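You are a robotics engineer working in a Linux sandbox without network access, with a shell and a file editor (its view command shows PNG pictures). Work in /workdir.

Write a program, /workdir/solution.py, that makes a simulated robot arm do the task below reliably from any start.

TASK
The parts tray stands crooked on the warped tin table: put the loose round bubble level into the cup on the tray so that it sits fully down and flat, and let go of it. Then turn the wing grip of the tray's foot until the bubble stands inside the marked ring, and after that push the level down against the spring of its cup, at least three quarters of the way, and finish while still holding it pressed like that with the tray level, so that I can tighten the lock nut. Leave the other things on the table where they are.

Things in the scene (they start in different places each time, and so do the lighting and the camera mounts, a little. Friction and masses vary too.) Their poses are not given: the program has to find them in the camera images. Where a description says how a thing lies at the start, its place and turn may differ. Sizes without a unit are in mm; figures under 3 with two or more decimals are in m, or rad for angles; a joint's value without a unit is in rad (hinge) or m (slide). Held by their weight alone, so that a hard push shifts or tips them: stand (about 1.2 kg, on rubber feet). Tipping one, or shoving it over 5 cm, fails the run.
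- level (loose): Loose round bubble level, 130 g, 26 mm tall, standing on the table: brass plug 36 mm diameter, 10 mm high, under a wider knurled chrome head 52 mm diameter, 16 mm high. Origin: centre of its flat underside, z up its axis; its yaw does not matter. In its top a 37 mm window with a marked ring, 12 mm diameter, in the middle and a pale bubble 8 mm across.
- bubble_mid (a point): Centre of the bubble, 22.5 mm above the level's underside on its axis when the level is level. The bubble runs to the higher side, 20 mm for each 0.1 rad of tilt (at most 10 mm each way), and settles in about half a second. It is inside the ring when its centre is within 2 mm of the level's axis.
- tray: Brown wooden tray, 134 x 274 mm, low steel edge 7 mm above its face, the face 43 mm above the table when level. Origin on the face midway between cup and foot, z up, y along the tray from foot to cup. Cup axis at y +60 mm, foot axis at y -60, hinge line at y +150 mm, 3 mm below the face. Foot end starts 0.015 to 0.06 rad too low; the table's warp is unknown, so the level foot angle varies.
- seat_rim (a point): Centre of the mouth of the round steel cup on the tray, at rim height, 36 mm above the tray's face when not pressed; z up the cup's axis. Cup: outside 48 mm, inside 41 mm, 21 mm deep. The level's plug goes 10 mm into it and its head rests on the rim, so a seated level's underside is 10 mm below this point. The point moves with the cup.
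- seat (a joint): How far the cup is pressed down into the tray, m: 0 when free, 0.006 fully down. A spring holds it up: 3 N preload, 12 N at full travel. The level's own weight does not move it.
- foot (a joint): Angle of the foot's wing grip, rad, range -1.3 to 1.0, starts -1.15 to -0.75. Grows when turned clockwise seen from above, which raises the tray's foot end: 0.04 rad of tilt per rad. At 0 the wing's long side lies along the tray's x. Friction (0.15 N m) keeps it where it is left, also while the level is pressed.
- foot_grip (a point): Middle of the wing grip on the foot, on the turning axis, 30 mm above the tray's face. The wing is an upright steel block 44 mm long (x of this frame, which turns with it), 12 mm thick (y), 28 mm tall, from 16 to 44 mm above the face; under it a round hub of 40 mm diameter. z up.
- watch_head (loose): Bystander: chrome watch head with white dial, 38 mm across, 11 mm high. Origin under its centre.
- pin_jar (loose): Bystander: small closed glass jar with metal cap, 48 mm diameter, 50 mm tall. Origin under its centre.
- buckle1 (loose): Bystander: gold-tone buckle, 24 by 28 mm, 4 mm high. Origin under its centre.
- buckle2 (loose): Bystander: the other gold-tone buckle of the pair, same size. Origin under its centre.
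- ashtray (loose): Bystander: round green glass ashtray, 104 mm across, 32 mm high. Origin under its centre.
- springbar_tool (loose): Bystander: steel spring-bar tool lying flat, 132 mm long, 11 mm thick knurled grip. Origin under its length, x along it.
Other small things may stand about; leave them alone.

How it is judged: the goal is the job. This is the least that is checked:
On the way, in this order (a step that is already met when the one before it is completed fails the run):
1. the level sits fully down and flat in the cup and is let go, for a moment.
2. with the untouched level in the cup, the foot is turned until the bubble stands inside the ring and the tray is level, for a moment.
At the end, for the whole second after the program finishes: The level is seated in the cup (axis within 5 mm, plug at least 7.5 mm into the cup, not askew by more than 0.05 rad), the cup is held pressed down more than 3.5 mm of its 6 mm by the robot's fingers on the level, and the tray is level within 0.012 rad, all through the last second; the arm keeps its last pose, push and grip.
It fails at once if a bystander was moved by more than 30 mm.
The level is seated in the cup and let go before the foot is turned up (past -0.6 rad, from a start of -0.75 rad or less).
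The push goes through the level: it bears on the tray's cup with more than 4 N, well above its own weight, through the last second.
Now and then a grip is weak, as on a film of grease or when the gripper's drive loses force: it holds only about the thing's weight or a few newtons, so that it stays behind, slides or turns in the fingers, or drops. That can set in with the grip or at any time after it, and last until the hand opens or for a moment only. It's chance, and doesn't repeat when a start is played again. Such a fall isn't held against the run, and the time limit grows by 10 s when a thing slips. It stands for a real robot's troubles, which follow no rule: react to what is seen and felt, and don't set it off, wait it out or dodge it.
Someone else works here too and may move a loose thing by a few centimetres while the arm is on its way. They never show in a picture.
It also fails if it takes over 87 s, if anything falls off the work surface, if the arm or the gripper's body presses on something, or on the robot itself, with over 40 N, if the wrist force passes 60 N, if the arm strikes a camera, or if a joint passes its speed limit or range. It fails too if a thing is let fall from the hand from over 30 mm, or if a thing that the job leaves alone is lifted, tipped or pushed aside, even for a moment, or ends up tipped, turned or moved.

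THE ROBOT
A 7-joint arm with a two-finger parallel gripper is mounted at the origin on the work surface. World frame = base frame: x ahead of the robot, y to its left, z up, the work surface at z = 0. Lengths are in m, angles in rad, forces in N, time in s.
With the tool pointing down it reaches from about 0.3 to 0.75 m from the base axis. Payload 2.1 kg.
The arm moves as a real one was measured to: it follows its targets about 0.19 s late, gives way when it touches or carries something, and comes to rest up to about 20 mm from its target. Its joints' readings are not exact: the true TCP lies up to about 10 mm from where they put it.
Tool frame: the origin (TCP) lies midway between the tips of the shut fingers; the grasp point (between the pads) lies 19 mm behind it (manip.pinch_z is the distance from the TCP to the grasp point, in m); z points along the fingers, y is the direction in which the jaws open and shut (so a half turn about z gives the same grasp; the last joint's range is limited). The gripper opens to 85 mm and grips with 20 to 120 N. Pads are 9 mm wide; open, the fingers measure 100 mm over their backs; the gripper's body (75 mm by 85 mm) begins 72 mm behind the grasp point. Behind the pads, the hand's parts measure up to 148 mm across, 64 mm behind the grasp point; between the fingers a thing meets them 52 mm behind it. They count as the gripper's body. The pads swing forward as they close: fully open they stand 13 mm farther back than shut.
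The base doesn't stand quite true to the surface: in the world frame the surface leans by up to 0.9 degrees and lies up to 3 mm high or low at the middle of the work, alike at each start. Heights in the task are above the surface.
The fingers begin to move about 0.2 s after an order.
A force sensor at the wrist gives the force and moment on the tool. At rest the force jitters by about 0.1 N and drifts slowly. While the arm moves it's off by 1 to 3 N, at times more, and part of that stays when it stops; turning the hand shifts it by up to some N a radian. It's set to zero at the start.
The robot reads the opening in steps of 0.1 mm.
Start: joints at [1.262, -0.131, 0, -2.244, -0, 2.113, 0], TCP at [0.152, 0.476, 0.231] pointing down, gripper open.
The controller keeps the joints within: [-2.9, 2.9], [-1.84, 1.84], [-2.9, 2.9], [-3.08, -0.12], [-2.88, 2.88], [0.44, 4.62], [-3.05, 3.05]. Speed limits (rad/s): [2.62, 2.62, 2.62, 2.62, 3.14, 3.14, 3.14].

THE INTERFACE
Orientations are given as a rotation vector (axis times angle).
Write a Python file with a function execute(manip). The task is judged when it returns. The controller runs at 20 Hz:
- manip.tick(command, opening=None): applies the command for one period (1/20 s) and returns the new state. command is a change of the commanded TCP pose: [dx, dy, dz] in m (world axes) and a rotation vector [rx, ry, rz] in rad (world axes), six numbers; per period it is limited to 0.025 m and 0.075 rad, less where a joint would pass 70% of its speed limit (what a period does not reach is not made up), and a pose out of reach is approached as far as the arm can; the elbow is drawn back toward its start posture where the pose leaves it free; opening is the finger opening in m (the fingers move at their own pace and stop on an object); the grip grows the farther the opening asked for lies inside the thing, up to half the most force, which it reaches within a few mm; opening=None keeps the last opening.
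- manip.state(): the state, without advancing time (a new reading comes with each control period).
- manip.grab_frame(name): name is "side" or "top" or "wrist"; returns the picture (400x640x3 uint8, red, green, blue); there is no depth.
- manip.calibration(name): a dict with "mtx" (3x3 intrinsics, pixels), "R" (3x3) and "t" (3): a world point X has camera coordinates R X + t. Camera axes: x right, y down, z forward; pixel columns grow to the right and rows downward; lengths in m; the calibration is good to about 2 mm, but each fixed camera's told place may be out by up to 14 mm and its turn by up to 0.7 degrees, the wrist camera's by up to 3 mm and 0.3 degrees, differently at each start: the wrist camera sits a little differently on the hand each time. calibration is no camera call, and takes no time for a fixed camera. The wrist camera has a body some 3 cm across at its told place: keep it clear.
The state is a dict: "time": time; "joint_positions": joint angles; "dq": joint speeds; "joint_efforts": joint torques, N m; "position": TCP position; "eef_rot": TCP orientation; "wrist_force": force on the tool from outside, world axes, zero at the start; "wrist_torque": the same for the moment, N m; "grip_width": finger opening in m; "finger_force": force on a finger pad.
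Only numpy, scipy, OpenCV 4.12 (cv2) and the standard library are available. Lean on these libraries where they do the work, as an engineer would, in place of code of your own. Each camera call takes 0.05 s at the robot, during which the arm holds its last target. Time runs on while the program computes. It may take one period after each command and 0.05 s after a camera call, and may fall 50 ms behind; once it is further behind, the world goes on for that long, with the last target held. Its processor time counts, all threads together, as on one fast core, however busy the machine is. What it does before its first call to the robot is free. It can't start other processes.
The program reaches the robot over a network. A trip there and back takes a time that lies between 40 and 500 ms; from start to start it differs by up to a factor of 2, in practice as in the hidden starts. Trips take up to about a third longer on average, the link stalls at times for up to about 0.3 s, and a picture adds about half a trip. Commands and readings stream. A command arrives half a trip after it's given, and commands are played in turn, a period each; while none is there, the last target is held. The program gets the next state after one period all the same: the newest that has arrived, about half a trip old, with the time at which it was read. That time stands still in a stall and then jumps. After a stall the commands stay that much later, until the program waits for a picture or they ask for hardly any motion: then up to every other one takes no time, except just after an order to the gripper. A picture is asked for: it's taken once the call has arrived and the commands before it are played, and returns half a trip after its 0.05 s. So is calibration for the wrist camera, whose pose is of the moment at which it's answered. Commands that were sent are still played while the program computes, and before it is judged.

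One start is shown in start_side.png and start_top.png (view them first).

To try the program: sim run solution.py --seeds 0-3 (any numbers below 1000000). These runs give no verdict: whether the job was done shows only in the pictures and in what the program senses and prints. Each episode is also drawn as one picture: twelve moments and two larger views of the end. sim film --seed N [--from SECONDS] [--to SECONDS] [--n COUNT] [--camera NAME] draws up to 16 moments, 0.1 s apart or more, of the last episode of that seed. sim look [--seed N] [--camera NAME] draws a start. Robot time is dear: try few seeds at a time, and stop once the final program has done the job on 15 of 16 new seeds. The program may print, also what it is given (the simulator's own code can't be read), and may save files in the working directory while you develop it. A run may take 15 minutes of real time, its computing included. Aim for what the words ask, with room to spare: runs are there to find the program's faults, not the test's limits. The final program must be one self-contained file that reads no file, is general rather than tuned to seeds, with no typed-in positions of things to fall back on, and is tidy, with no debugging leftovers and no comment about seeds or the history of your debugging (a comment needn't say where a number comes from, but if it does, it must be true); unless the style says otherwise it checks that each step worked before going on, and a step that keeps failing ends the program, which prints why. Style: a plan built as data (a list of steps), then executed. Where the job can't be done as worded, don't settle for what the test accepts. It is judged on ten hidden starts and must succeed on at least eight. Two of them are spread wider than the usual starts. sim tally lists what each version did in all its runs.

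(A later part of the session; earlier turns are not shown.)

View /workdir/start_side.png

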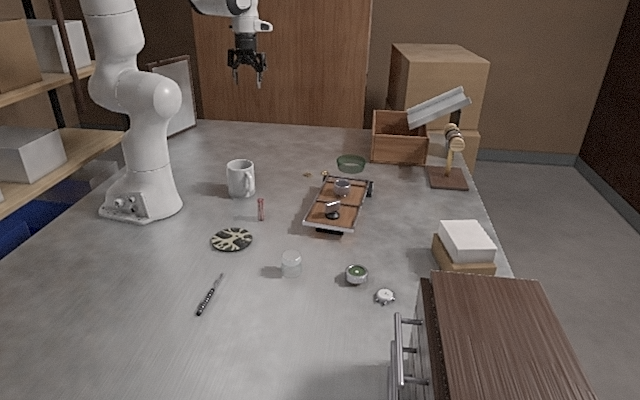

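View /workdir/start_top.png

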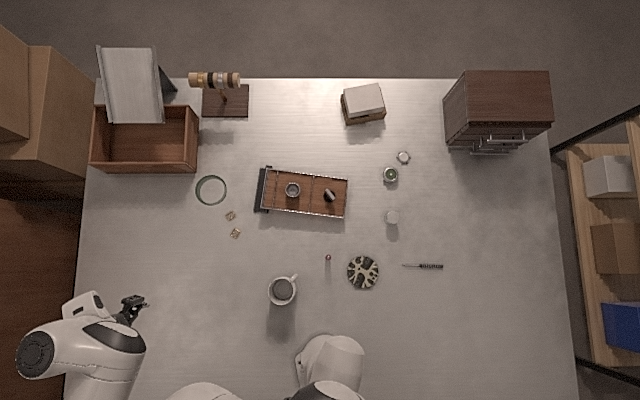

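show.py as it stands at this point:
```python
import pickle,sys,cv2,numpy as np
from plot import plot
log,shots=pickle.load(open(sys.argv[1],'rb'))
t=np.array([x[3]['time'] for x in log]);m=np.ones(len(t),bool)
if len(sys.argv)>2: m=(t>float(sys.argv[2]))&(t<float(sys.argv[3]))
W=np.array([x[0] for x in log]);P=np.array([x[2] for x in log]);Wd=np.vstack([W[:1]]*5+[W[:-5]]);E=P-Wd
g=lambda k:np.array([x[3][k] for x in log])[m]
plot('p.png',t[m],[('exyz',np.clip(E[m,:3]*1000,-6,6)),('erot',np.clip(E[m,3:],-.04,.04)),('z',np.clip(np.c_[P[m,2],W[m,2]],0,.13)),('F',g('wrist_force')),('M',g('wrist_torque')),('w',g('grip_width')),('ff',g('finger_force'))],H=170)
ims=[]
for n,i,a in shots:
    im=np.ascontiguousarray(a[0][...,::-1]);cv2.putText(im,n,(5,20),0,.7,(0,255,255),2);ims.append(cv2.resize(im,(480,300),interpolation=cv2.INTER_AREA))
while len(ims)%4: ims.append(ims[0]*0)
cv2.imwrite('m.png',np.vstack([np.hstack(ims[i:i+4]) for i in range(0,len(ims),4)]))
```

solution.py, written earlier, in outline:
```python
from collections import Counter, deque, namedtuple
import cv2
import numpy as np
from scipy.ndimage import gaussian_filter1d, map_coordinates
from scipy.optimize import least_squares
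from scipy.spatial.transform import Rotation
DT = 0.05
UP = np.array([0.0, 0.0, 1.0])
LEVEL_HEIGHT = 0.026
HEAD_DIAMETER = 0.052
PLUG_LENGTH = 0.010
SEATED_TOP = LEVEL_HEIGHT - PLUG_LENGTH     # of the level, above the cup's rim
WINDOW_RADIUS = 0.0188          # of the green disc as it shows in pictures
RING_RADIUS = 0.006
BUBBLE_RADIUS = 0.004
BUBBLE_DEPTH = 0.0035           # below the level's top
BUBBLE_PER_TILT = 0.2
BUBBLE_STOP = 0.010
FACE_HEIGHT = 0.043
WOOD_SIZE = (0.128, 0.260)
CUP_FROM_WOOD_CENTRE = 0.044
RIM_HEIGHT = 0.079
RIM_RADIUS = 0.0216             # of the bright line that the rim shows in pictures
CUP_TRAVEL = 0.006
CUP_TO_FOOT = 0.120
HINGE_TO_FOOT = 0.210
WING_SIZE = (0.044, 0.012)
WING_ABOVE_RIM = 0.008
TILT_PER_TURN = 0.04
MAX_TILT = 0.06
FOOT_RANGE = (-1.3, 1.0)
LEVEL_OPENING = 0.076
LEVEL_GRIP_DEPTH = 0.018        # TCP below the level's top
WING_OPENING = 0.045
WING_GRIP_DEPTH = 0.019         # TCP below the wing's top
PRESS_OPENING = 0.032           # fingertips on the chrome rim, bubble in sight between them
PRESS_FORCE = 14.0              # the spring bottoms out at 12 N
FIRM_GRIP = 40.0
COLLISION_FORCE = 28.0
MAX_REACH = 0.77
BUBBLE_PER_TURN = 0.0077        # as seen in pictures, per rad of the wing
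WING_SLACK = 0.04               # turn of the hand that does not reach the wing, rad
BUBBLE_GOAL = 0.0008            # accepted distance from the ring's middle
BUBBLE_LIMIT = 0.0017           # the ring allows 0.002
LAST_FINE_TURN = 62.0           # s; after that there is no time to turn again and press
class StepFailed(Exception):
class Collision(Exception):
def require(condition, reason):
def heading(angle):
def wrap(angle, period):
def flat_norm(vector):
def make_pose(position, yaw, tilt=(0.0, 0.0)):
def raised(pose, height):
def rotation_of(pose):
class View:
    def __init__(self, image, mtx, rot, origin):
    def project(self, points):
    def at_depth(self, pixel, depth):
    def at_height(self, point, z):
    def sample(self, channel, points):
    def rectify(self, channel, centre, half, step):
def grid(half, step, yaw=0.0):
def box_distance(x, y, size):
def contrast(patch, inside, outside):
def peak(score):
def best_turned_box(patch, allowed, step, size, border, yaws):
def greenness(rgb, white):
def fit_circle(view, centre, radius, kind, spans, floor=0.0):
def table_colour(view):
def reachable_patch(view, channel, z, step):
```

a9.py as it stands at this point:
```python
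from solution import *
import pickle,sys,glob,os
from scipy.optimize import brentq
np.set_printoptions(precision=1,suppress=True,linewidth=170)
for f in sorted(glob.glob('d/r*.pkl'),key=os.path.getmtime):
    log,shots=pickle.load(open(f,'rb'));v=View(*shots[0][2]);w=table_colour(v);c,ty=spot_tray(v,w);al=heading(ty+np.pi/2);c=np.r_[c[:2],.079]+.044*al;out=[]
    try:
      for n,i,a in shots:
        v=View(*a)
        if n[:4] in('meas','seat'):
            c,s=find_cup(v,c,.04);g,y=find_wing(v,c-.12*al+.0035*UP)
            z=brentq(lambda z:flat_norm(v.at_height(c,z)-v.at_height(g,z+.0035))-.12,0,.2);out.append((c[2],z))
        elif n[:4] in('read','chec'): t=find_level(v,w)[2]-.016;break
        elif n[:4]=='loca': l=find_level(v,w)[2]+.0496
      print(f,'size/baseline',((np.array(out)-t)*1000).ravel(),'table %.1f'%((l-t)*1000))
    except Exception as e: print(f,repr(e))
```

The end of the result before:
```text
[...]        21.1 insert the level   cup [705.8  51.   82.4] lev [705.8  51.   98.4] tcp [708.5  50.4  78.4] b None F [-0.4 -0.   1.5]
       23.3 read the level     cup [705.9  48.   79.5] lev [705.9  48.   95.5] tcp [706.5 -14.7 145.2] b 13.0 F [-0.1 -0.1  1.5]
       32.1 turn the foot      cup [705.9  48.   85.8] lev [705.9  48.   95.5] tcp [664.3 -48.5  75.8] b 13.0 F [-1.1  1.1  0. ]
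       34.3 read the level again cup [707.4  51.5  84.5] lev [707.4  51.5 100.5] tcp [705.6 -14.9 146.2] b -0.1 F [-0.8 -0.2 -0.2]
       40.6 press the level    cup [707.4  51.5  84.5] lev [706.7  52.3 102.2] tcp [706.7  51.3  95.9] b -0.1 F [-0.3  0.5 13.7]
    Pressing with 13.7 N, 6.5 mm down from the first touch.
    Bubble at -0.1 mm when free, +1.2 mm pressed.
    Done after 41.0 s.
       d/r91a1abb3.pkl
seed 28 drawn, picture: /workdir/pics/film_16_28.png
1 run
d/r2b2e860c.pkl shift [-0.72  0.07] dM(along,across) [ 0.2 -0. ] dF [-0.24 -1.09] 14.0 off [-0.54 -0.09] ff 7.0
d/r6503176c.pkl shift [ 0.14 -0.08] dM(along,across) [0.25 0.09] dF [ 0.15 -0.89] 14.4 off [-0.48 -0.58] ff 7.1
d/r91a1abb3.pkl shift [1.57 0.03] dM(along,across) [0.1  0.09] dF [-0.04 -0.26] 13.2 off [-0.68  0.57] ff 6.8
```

```bash
cd /workdir; cat > a15.py <<'E'
from solution import *
import pickle,sys,glob,os
from scipy.optimize import brentq
np.set_printoptions(precision=1,suppress=True,linewidth=170);ims=[]
for f in sorted(glob.glob('d/r*.pkl'),key=os.path.getmtime):
    log,shots=pickle.load(open(f,'rb'));v=View(*shots[0][2]);w=table_colour(v);c,ty=spot_tray(v,w);al=heading(ty+np.pi/2);c=np.r_[c[:2],.079]+.044*al;out=[]
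    for n,i,a in shots:
        v=View(*a)
        if n[:4] in('meas','seat','carr'):
            c,s=find_cup(v,c,.04);g,y=find_wing(v,c-.12*al+.0025*UP);vv=v
            z=brentq(lambda z:flat_norm(v.at_height(c,z)-v.at_height(g,z+.0025))-.12,0,.2);out.append((c[2],z))
        elif n[:4] in('read','chec'): t=find_level(v,w)[2]-.016;break
        elif n[:4]=='loca': l=find_level(v,w)[2]+.049
    print(f,'size/baseline',((np.array(out)-t)*1000).ravel(),'table %.1f'%((l-t)*1000),'%.2f'%s)
    p,_=vv.rectify(vv.rgb,c,.03,.00017);p=np.clip(p*120/np.median(p[...,0]),0,255).astype(np.uint8)[...,::-1].copy()
    for k in range(0,360,30):cv2.circle(p,(int(176+127*np.cos(k/57.3)),int(176+127*np.sin(k/57.3))),1,(0,0,255),-1)
    cv2.putText(p,f[3:9],(3,15),0,.5,(0,255,255));ims.append(p)
while len(ims)%5: ims.append(ims[0]*0)
cv2.imwrite('c.png',np.vstack([np.hstack(ims[i:i+5]) for i in range(0,len(ims),5)]))
E
python3 a15.py; python3 show.py d/r91a1abb3.pkl 34 42
```

View /workdir/c.png

View /workdir/p.png

View /workdir/m.png

```text
d/r5737e137.pkl size/baseline [ 1.4 -0.1  0.8  1.4] table 0.1 0.79
d/r95f77d21.pkl size/baseline [2.4 3.2 3.8 4.4] table 3.8 0.64
d/r0ab9d163.pkl size/baseline [ 2.8 -0.9  0.1 -0.3] table 1.7 0.89
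d/r6937b8a3.pkl size/baseline [ 3.8 -0.5  2.9  1.3] table 1.4 0.96
d/r2122a4d8.pkl size/baseline [ 1.6 -2.1 -0.7 -0.9] table 1.5 0.79
d/r0706fe8e.pkl size/baseline [ 1.3 -3.6  0.8 -2.8] table -0.4 0.90
d/r0b311d55.pkl size/baseline [-1.   0.8 -1.7 -1.1] table 2.2 0.88
d/r09062e1a.pkl size/baseline [4.9 1.1 4.  2.6] table -1.6 0.86
d/r53f69138.pkl size/baseline [ 2.1 -1.5  1.1  0.7] table -1.6 0.76
d/r8c38d584.pkl size/baseline [ 1.9  1.7  0.3 -2.4] table 33.4 0.81
d/r2b2e860c.pkl size/baseline [7.7 2.1 5.  2.2] table 0.4 0.82
d/r6503176c.pkl size/baseline [ 3.1 -1.8  1.5 -0. ] table -2.6 0.85
d/r91a1abb3.pkl size/baseline [ 4.6 -2.8  2.8 -1.2] table -0.8 0.79
```

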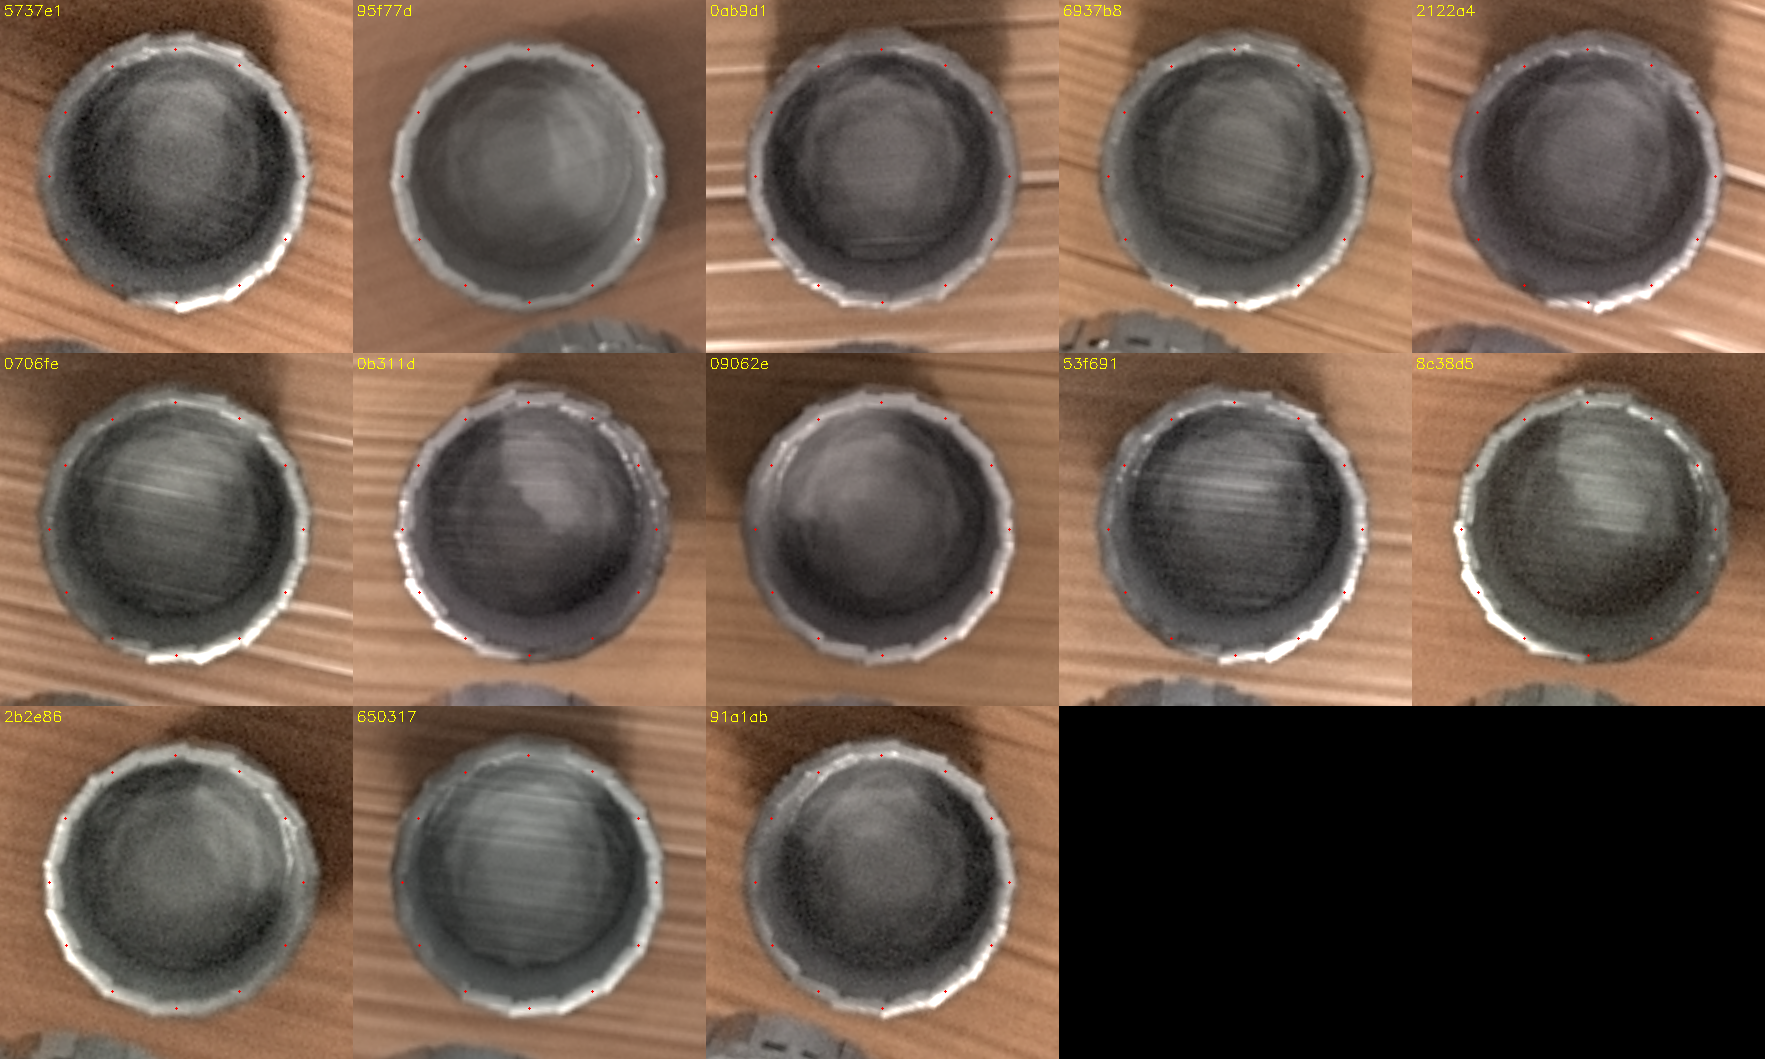

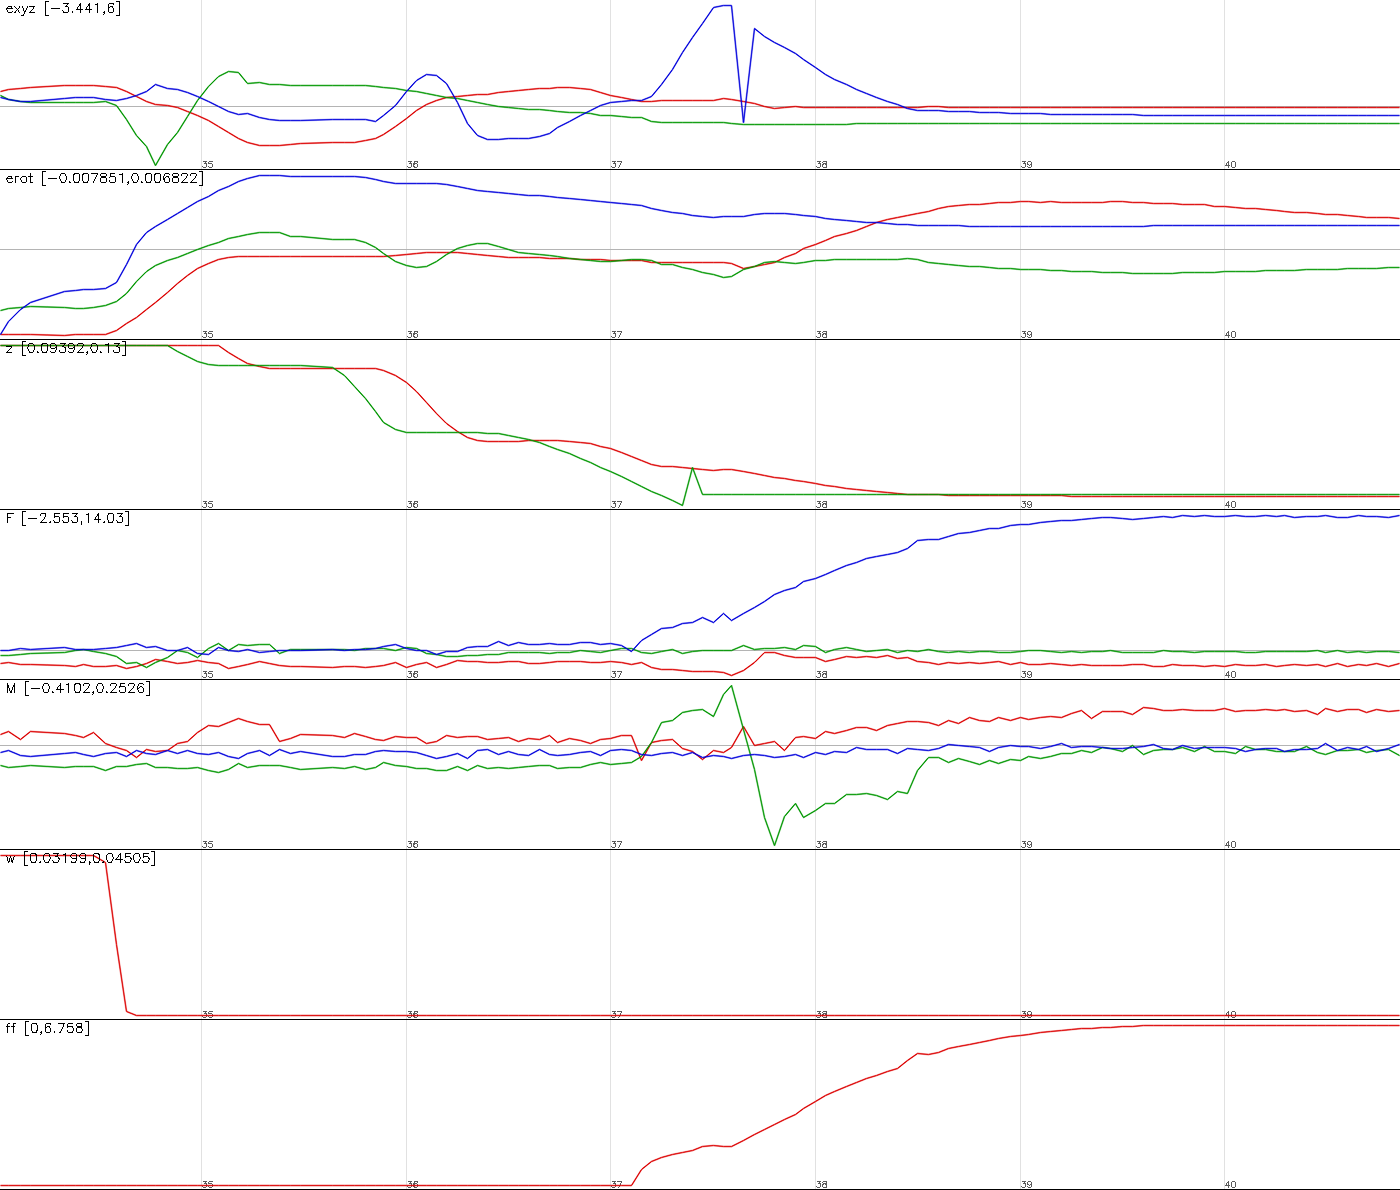

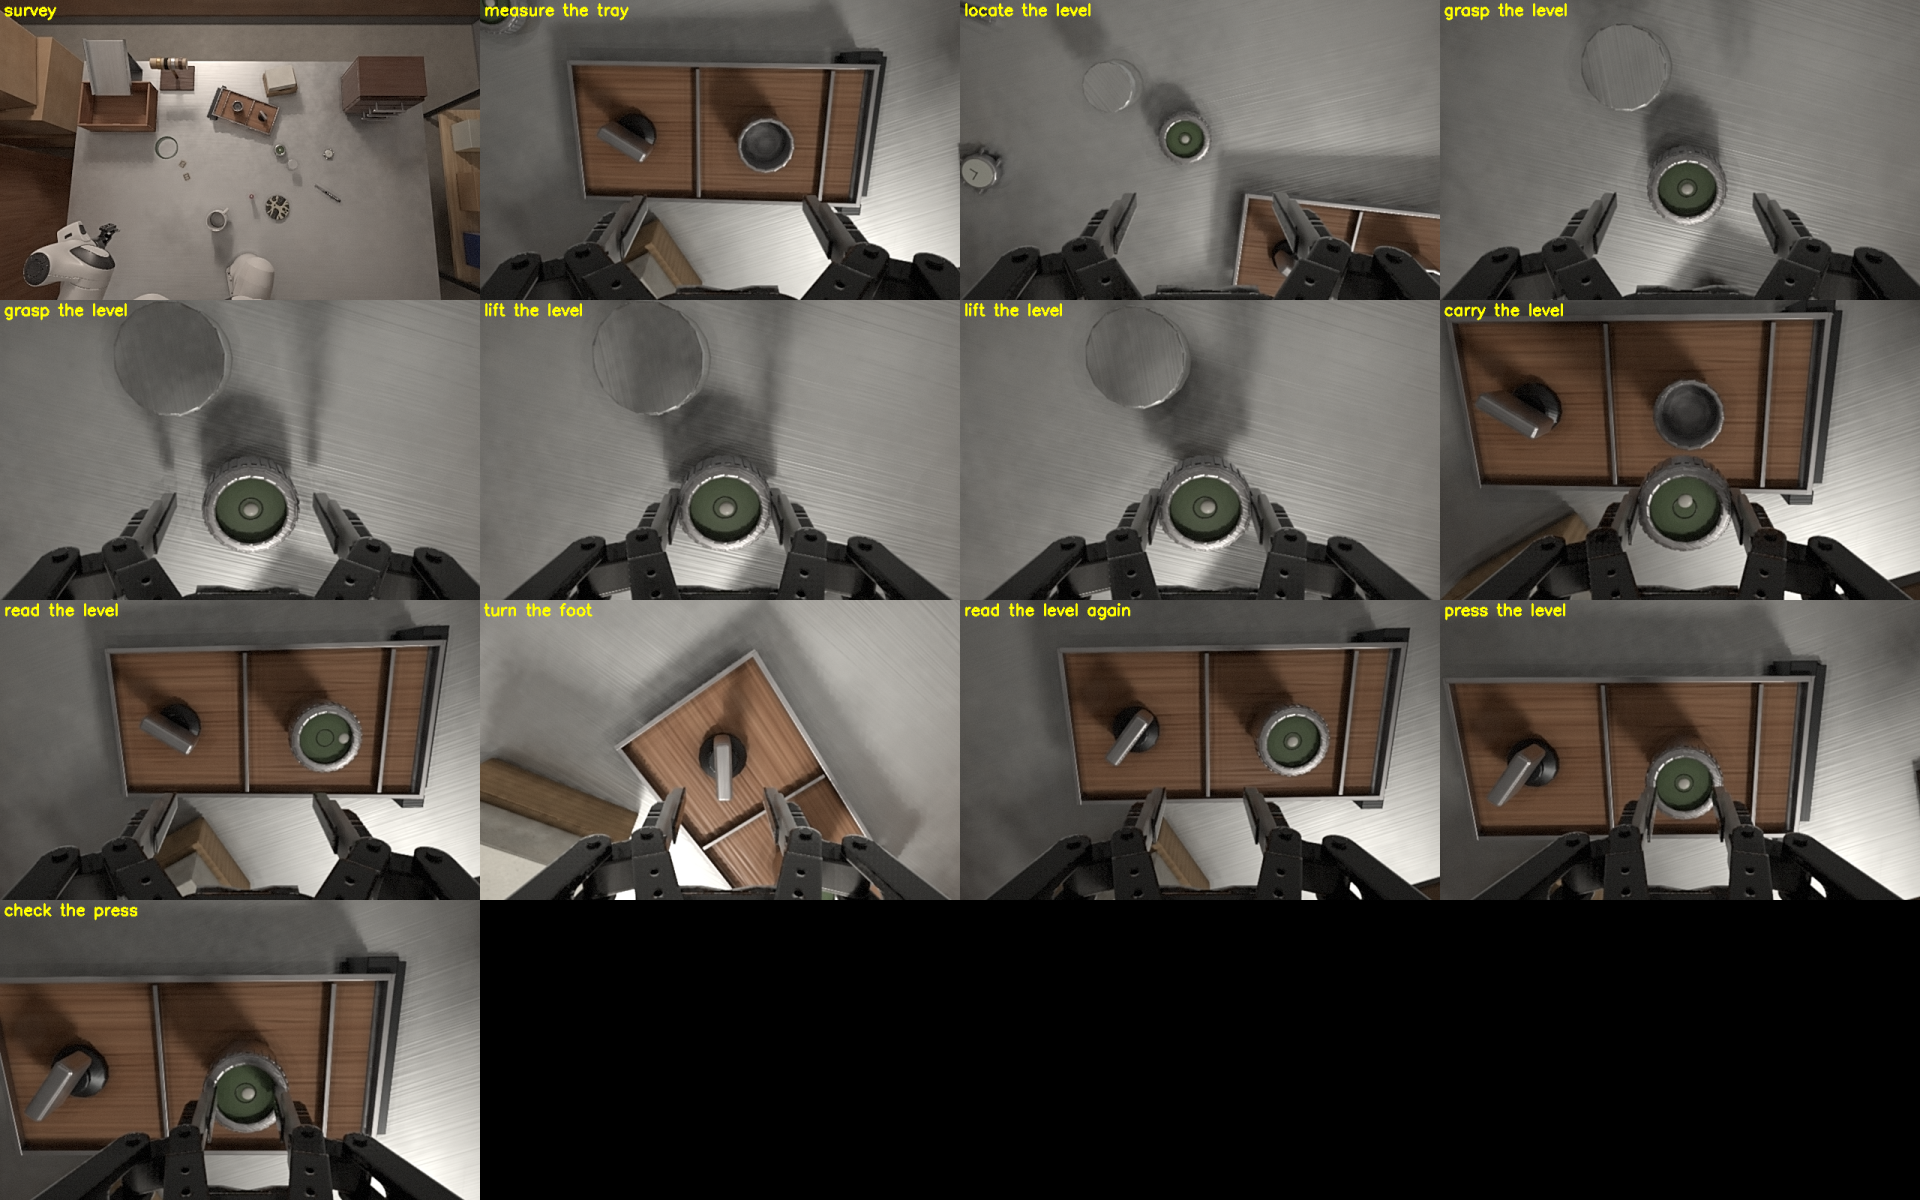

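```bash
cd /workdir; cat > a16.py <<'E'
from solution import *
import pickle,sys,glob,os,copy
np.set_printoptions(precision=1,suppress=True,linewidth=170);ims=[]
for f in sorted(glob.glob('d/r*.pkl'),key=os.path.getmtime):
    log,shots=pickle.load(open(f,'rb'));v=View(*shots[0][2]);w=table_colour(v);c,ty=spot_tray(v,w);al=heading(ty+np.pi/2);c=np.r_[c[:2],.079]+.044*al;out=[]
    for n,i,a in shots:
        v=View(*a)
        if n[:4] in('meas','seat','carr'):
            c,s=find_cup(v,c,.04);v2=copy.copy(v);v2.steel=np.log(v.rgb[...,0]+25)-np.log(v.rgb[...,2]+25)
            c2,s2=fit_circle(v2,c,.0232,'dark disc',(.002,.001));out.append((c[2],c2[2],s2,(v.at_height(c2,c[2])-c)[:2]))
        elif n[:4] in('read','chec'): t=find_level(v,w)[2]-.016;break
    print(f,*['| ridge %.1f edge %.1f %.2f %s'%((a-t)*1000,(b-t)*1000,s,d*1000) for a,b,s,d in out])
np.set_printoptions(precision=2)
for f in ('91a1abb3','6503176c','2b2e860c'):
  log,shots=pickle.load(open(f'd/r{f}.pkl','rb'));print(f)
  for x in log[-95::5]: print(round(x[3]['time'],2),'%.2f'%(x[2][2]*1000),x[0][3:5]*1000,x[2][3:5]*1000,x[3]['wrist_force'],x[3]['wrist_torque'])
E
python3 a16.py
```

```text
d/r5737e137.pkl | ridge 1.4 edge 3.3 0.83 [-0.8 -0.2] | ridge 0.8 edge 2.3 0.75 [-1.3 -0.1]
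d/r95f77d21.pkl | ridge 2.4 edge 5.0 0.83 [0. 0.] | ridge 3.8 edge 4.1 0.92 [-0.2 -0.2]
d/r0ab9d163.pkl | ridge 2.8 edge 3.5 0.93 [-0.3  0.2] | ridge 0.1 edge 2.5 0.68 [-1. -0.]
d/r6937b8a3.pkl | ridge 3.8 edge 4.9 0.89 [-0.7  0.1] | ridge 2.9 edge 4.5 0.65 [-1.2  0.5]
d/r2122a4d8.pkl | ridge 1.6 edge 2.1 0.83 [-0.6  0.1] | ridge -0.7 edge 0.3 0.68 [-1.4  0.3]
d/r0706fe8e.pkl | ridge 1.3 edge 1.9 0.82 [-0.6 -0.1] | ridge 0.8 edge 0.5 0.71 [-0.8 -0.1]
d/r0b311d55.pkl | ridge -1.0 edge -0.1 0.85 [ 0.2 -0.5] | ridge -1.7 edge 0.5 0.68 [-1.2  0.4]
d/r09062e1a.pkl | ridge 4.9 edge 5.9 0.92 [-0.4 -0.4] | ridge 4.0 edge 5.2 0.72 [-0.5 -0.6]
d/r53f69138.pkl | ridge 2.1 edge 3.5 0.82 [-0.8 -0.3] | ridge 1.1 edge 0.9 0.65 [-1.  -0.3]
d/r8c38d584.pkl | ridge 1.9 edge 1.1 0.94 [ 0.2 -0.6] | ridge 0.3 edge -0.5 0.75 [-0.7  0.6]
d/r2b2e860c.pkl | ridge 7.7 edge 7.9 0.93 [0.1 0.5] | ridge 5.0 edge 7.0 0.82 [-0.5  0.8]
d/r6503176c.pkl | ridge 3.1 edge 4.7 0.92 [-0.6 -0.1] | ridge 1.5 edge 4.2 0.62 [-0.9 -0.3]
d/r91a1abb3.pkl | ridge 4.6 edge 5.5 0.83 [-0.7 -0.2] | ridge 2.8 edge 3.4 0.68 [-0.9 -0.3]
91a1abb3
36.15 114.46 [0. 0.] [-0.26 -1.12] [-1.78 -0.42 -0.38] [ 0.02 -0.1  -0.05]
36.4 108.28 [0. 0.] [-0.59  0.53] [-1.23 -0.4   0.36] [ 0.03 -0.09 -0.01]
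36.65 108.37 [0. 0.] [-0.78 -0.5 ] [-1.39 -0.24  0.63] [ 0.03 -0.08 -0.02]
36.9 107.72 [0. 0.] [-0.94 -1.06] [-1.26 -0.17  0.78] [ 0.01 -0.08 -0.02]
37.15 103.85 [0. 0.] [-1.05 -0.93] [-1.31 -0.27  1.04] [-0.06 -0.04 -0.04]
37.4 102.20 [0. 0.] [-1.18 -1.86] [-2.16 -0.13  2.89] [-0.02  0.15 -0.03]
37.65 101.44 [-4.05  1.46] [-1.77 -1.89] [-2.08  0.52  3.84] [ 0.08  0.07 -0.04]
37.9 99.55 [-7.91  2.84] [-4.41  0.19] [-0.79  0.13  6.54] [ 0.04 -0.24 -0.04]
38.15 97.68 [-10.97   3.94] [-6.47  1.95] [-0.63  0.29  8.8 ] [ 0.07 -0.2  -0.03]
38.4 96.50 [-13.01   4.68] [-8.03  3.05] [-0.85 -0.19 10.14] [ 0.09 -0.19 -0.03]
38.65 96.14 [-14.13   5.08] [-9.12  3.28] [-1.21 -0.26 11.81] [ 0.1  -0.07  0.  ]
38.89 96.03 [-14.81   5.33] [-9.87  3.36] [-1.16 -0.23 12.65] [ 0.12 -0.07 -0.  ]
39.15 95.96 [-15.25   5.48] [-10.46   3.39] [-1.36 -0.13 13.36] [ 0.12 -0.04 -0.  ]
39.4 95.92 [-15.48   5.57] [-10.93   3.4 ] [-1.54 -0.16 13.77] [ 0.14 -0.01 -0.01]
39.65 95.90 [-15.39   5.53] [-11.25   3.39] [-1.63 -0.19 13.74] [ 0.16 -0.02  0.01]
39.9 95.89 [-15.01   5.4 ] [-11.31   3.4 ] [-1.64 -0.1  14.03] [ 0.15 -0.   -0.  ]
40.15 95.89 [-14.66   5.27] [-11.31   3.4 ] [-1.55 -0.22 13.88] [ 0.15 -0.01 -0.01]
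40.4 95.89 [-14.32   5.15] [-11.31   3.4 ] [-1.56 -0.15 13.85] [ 0.15 -0.   -0.02]
40.65 95.90 [-14.16   5.09] [-11.31   3.4 ] [-1.51 -0.17 13.97] [ 0.15 -0.01 -0.01]
6503176c
38.17 109.19 [0. 0.] [2.3  0.86] [-3.05 -1.97  0.43] [-0.03  0.06 -0.02]
38.42 109.20 [0. 0.] [1.9  0.74] [-3.   -1.73  0.43] [-0.04  0.05 -0.02]
38.67 109.21 [0. 0.] [1.87 0.57] [-2.98 -1.68  0.47] [-0.02  0.05 -0.02]
38.92 107.88 [0. 0.] [ 1.9  -0.12] [-2.8  -1.7   0.43] [-0.04  0.07 -0.02]
39.17 103.84 [0. 0.] [1.71 0.12] [-3.16 -2.    0.45] [-0.03  0.08 -0.02]
39.42 101.70 [0. 0.] [ 1.66 -0.52] [-4.38 -1.67  3.11] [-0.09  0.32 -0.03]
39.67 101.38 [-2.19  0.29] [ 1.78 -1.  ] [-3.76 -1.9   3.  ] [-0.08  0.14 -0.03]
39.92 99.68 [-3.33  0.44] [0.9  1.25] [-2.29 -0.95  5.62] [ 0.02 -0.22  0.01]
40.17 97.79 [-5.71  0.76] [-0.3  3.7] [-1.9  -0.35  8.42] [ 0.1  -0.26 -0.03]
40.42 96.27 [-9.3   1.24] [-1.27  4.98] [-2.86 -0.42  9.94] [ 0.15  0.01 -0.01]
40.67 95.92 [-12.47   1.66] [-3.72  4.55] [-3.61 -0.5  12.18] [ 0.05  0.22 -0.02]
40.92 95.85 [-16.62   2.21] [-5.83  4.01] [-3.79 -0.79 13.43] [ 0.04  0.27 -0.02]
41.17 95.83 [-20.27   2.7 ] [-8.53  3.79] [-3.62 -1.09 13.94] [0.03 0.26 0.  ]
41.42 95.82 [-23.23   3.09] [-11.05   4.4 ] [-3.79 -1.23 13.9 ] [0.04 0.28 0.01]
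41.67 95.81 [-25.28   3.37] [-13.3    4.91] [-3.92 -1.12 14.  ] [0.08 0.29 0.  ]
41.92 95.81 [-26.62   3.54] [-14.87   5.28] [-3.83 -1.35 14.27] [ 0.09  0.3  -0.  ]
42.17 95.81 [-27.16   3.62] [-15.87   5.52] [-3.91 -1.28 14.29] [ 0.11  0.32 -0.01]
42.42 95.82 [-27.19   3.62] [-16.27   5.64] [-3.95 -1.34 14.34] [0.11 0.3  0.02]
42.67 95.81 [-27.08   3.61] [-16.33   5.65] [-3.9  -1.29 14.32] [ 0.1   0.31 -0.  ]
2b2e860c
37.7 111.71 [0. 0.] [1.75 1.44] [0.1  1.45 0.12] [-0.03 -0.03  0.02]
37.95 109.60 [0. 0.] [1.82 1.32] [0.35 1.4  0.02] [-0.02 -0.03  0.02]
38.21 109.65 [0. 0.] [1.94 0.77] [ 0.21  1.46 -0.03] [-0.02 -0.04  0.02]
38.46 108.55 [0. 0.] [ 1.87 -0.03] [0.01 1.56 0.63] [-0.02 -0.06  0.02]
38.7 104.16 [0. 0.] [1.66 0.09] [0.33 1.52 0.02] [-0.03 -0.02  0.01]
38.96 101.31 [0. 0.] [ 1.8  -0.65] [-0.53  1.13  3.5 ] [-0.09  0.15  0.01]
39.2 100.82 [-1.28  0.31] [ 1.91 -1.12] [0.28 1.48 4.33] [-0.08  0.02  0.01]
39.45 98.93 [-2.65  0.65] [1.33 0.79] [1.32 1.82 6.55] [-0.02 -0.27  0.06]
39.71 97.38 [-4.73  1.16] [0.66 3.03] [1.69 2.18 8.66] [-0.   -0.36  0.03]
39.96 96.02 [-8.14  1.99] [-0.12  4.33] [ 0.8   2.04 10.18] [-0.06 -0.1   0.02]
40.21 95.88 [-13.08   3.2 ] [-3.19  3.5 ] [-0.02  1.75 12.13] [-0.11  0.11  0.04]
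40.46 95.83 [-17.2    4.21] [-6.88  2.71] [-0.19  1.39 12.7 ] [-0.1   0.13  0.03]
40.71 95.80 [-19.63   4.8 ] [-9.99  3.41] [-0.43  1.4  13.53] [-0.04  0.13  0.04]
40.96 95.79 [-20.92   5.12] [-11.68   4.08] [-0.27  1.59 13.7 ] [-0.04  0.16  0.06]
41.2 95.78 [-22.62   5.53] [-12.72   4.44] [-0.3   1.63 13.6 ] [-0.03  0.18  0.05]
41.46 95.78 [-24.23   5.93] [-14.09   4.85] [-0.28  1.44 13.97] [-0.01  0.18  0.04]
41.71 95.77 [-25.31   6.19] [-15.31   5.23] [-0.6   1.51 14.15] [0.01 0.15 0.06]
41.95 95.78 [-25.81   6.31] [-16.08   5.48] [-0.47  1.61 14.17] [0.01 0.17 0.05]
42.21 95.78 [-26.15   6.4 ] [-16.51   5.63] [-0.67  1.46 14.22] [0.02 0.15 0.07]
```

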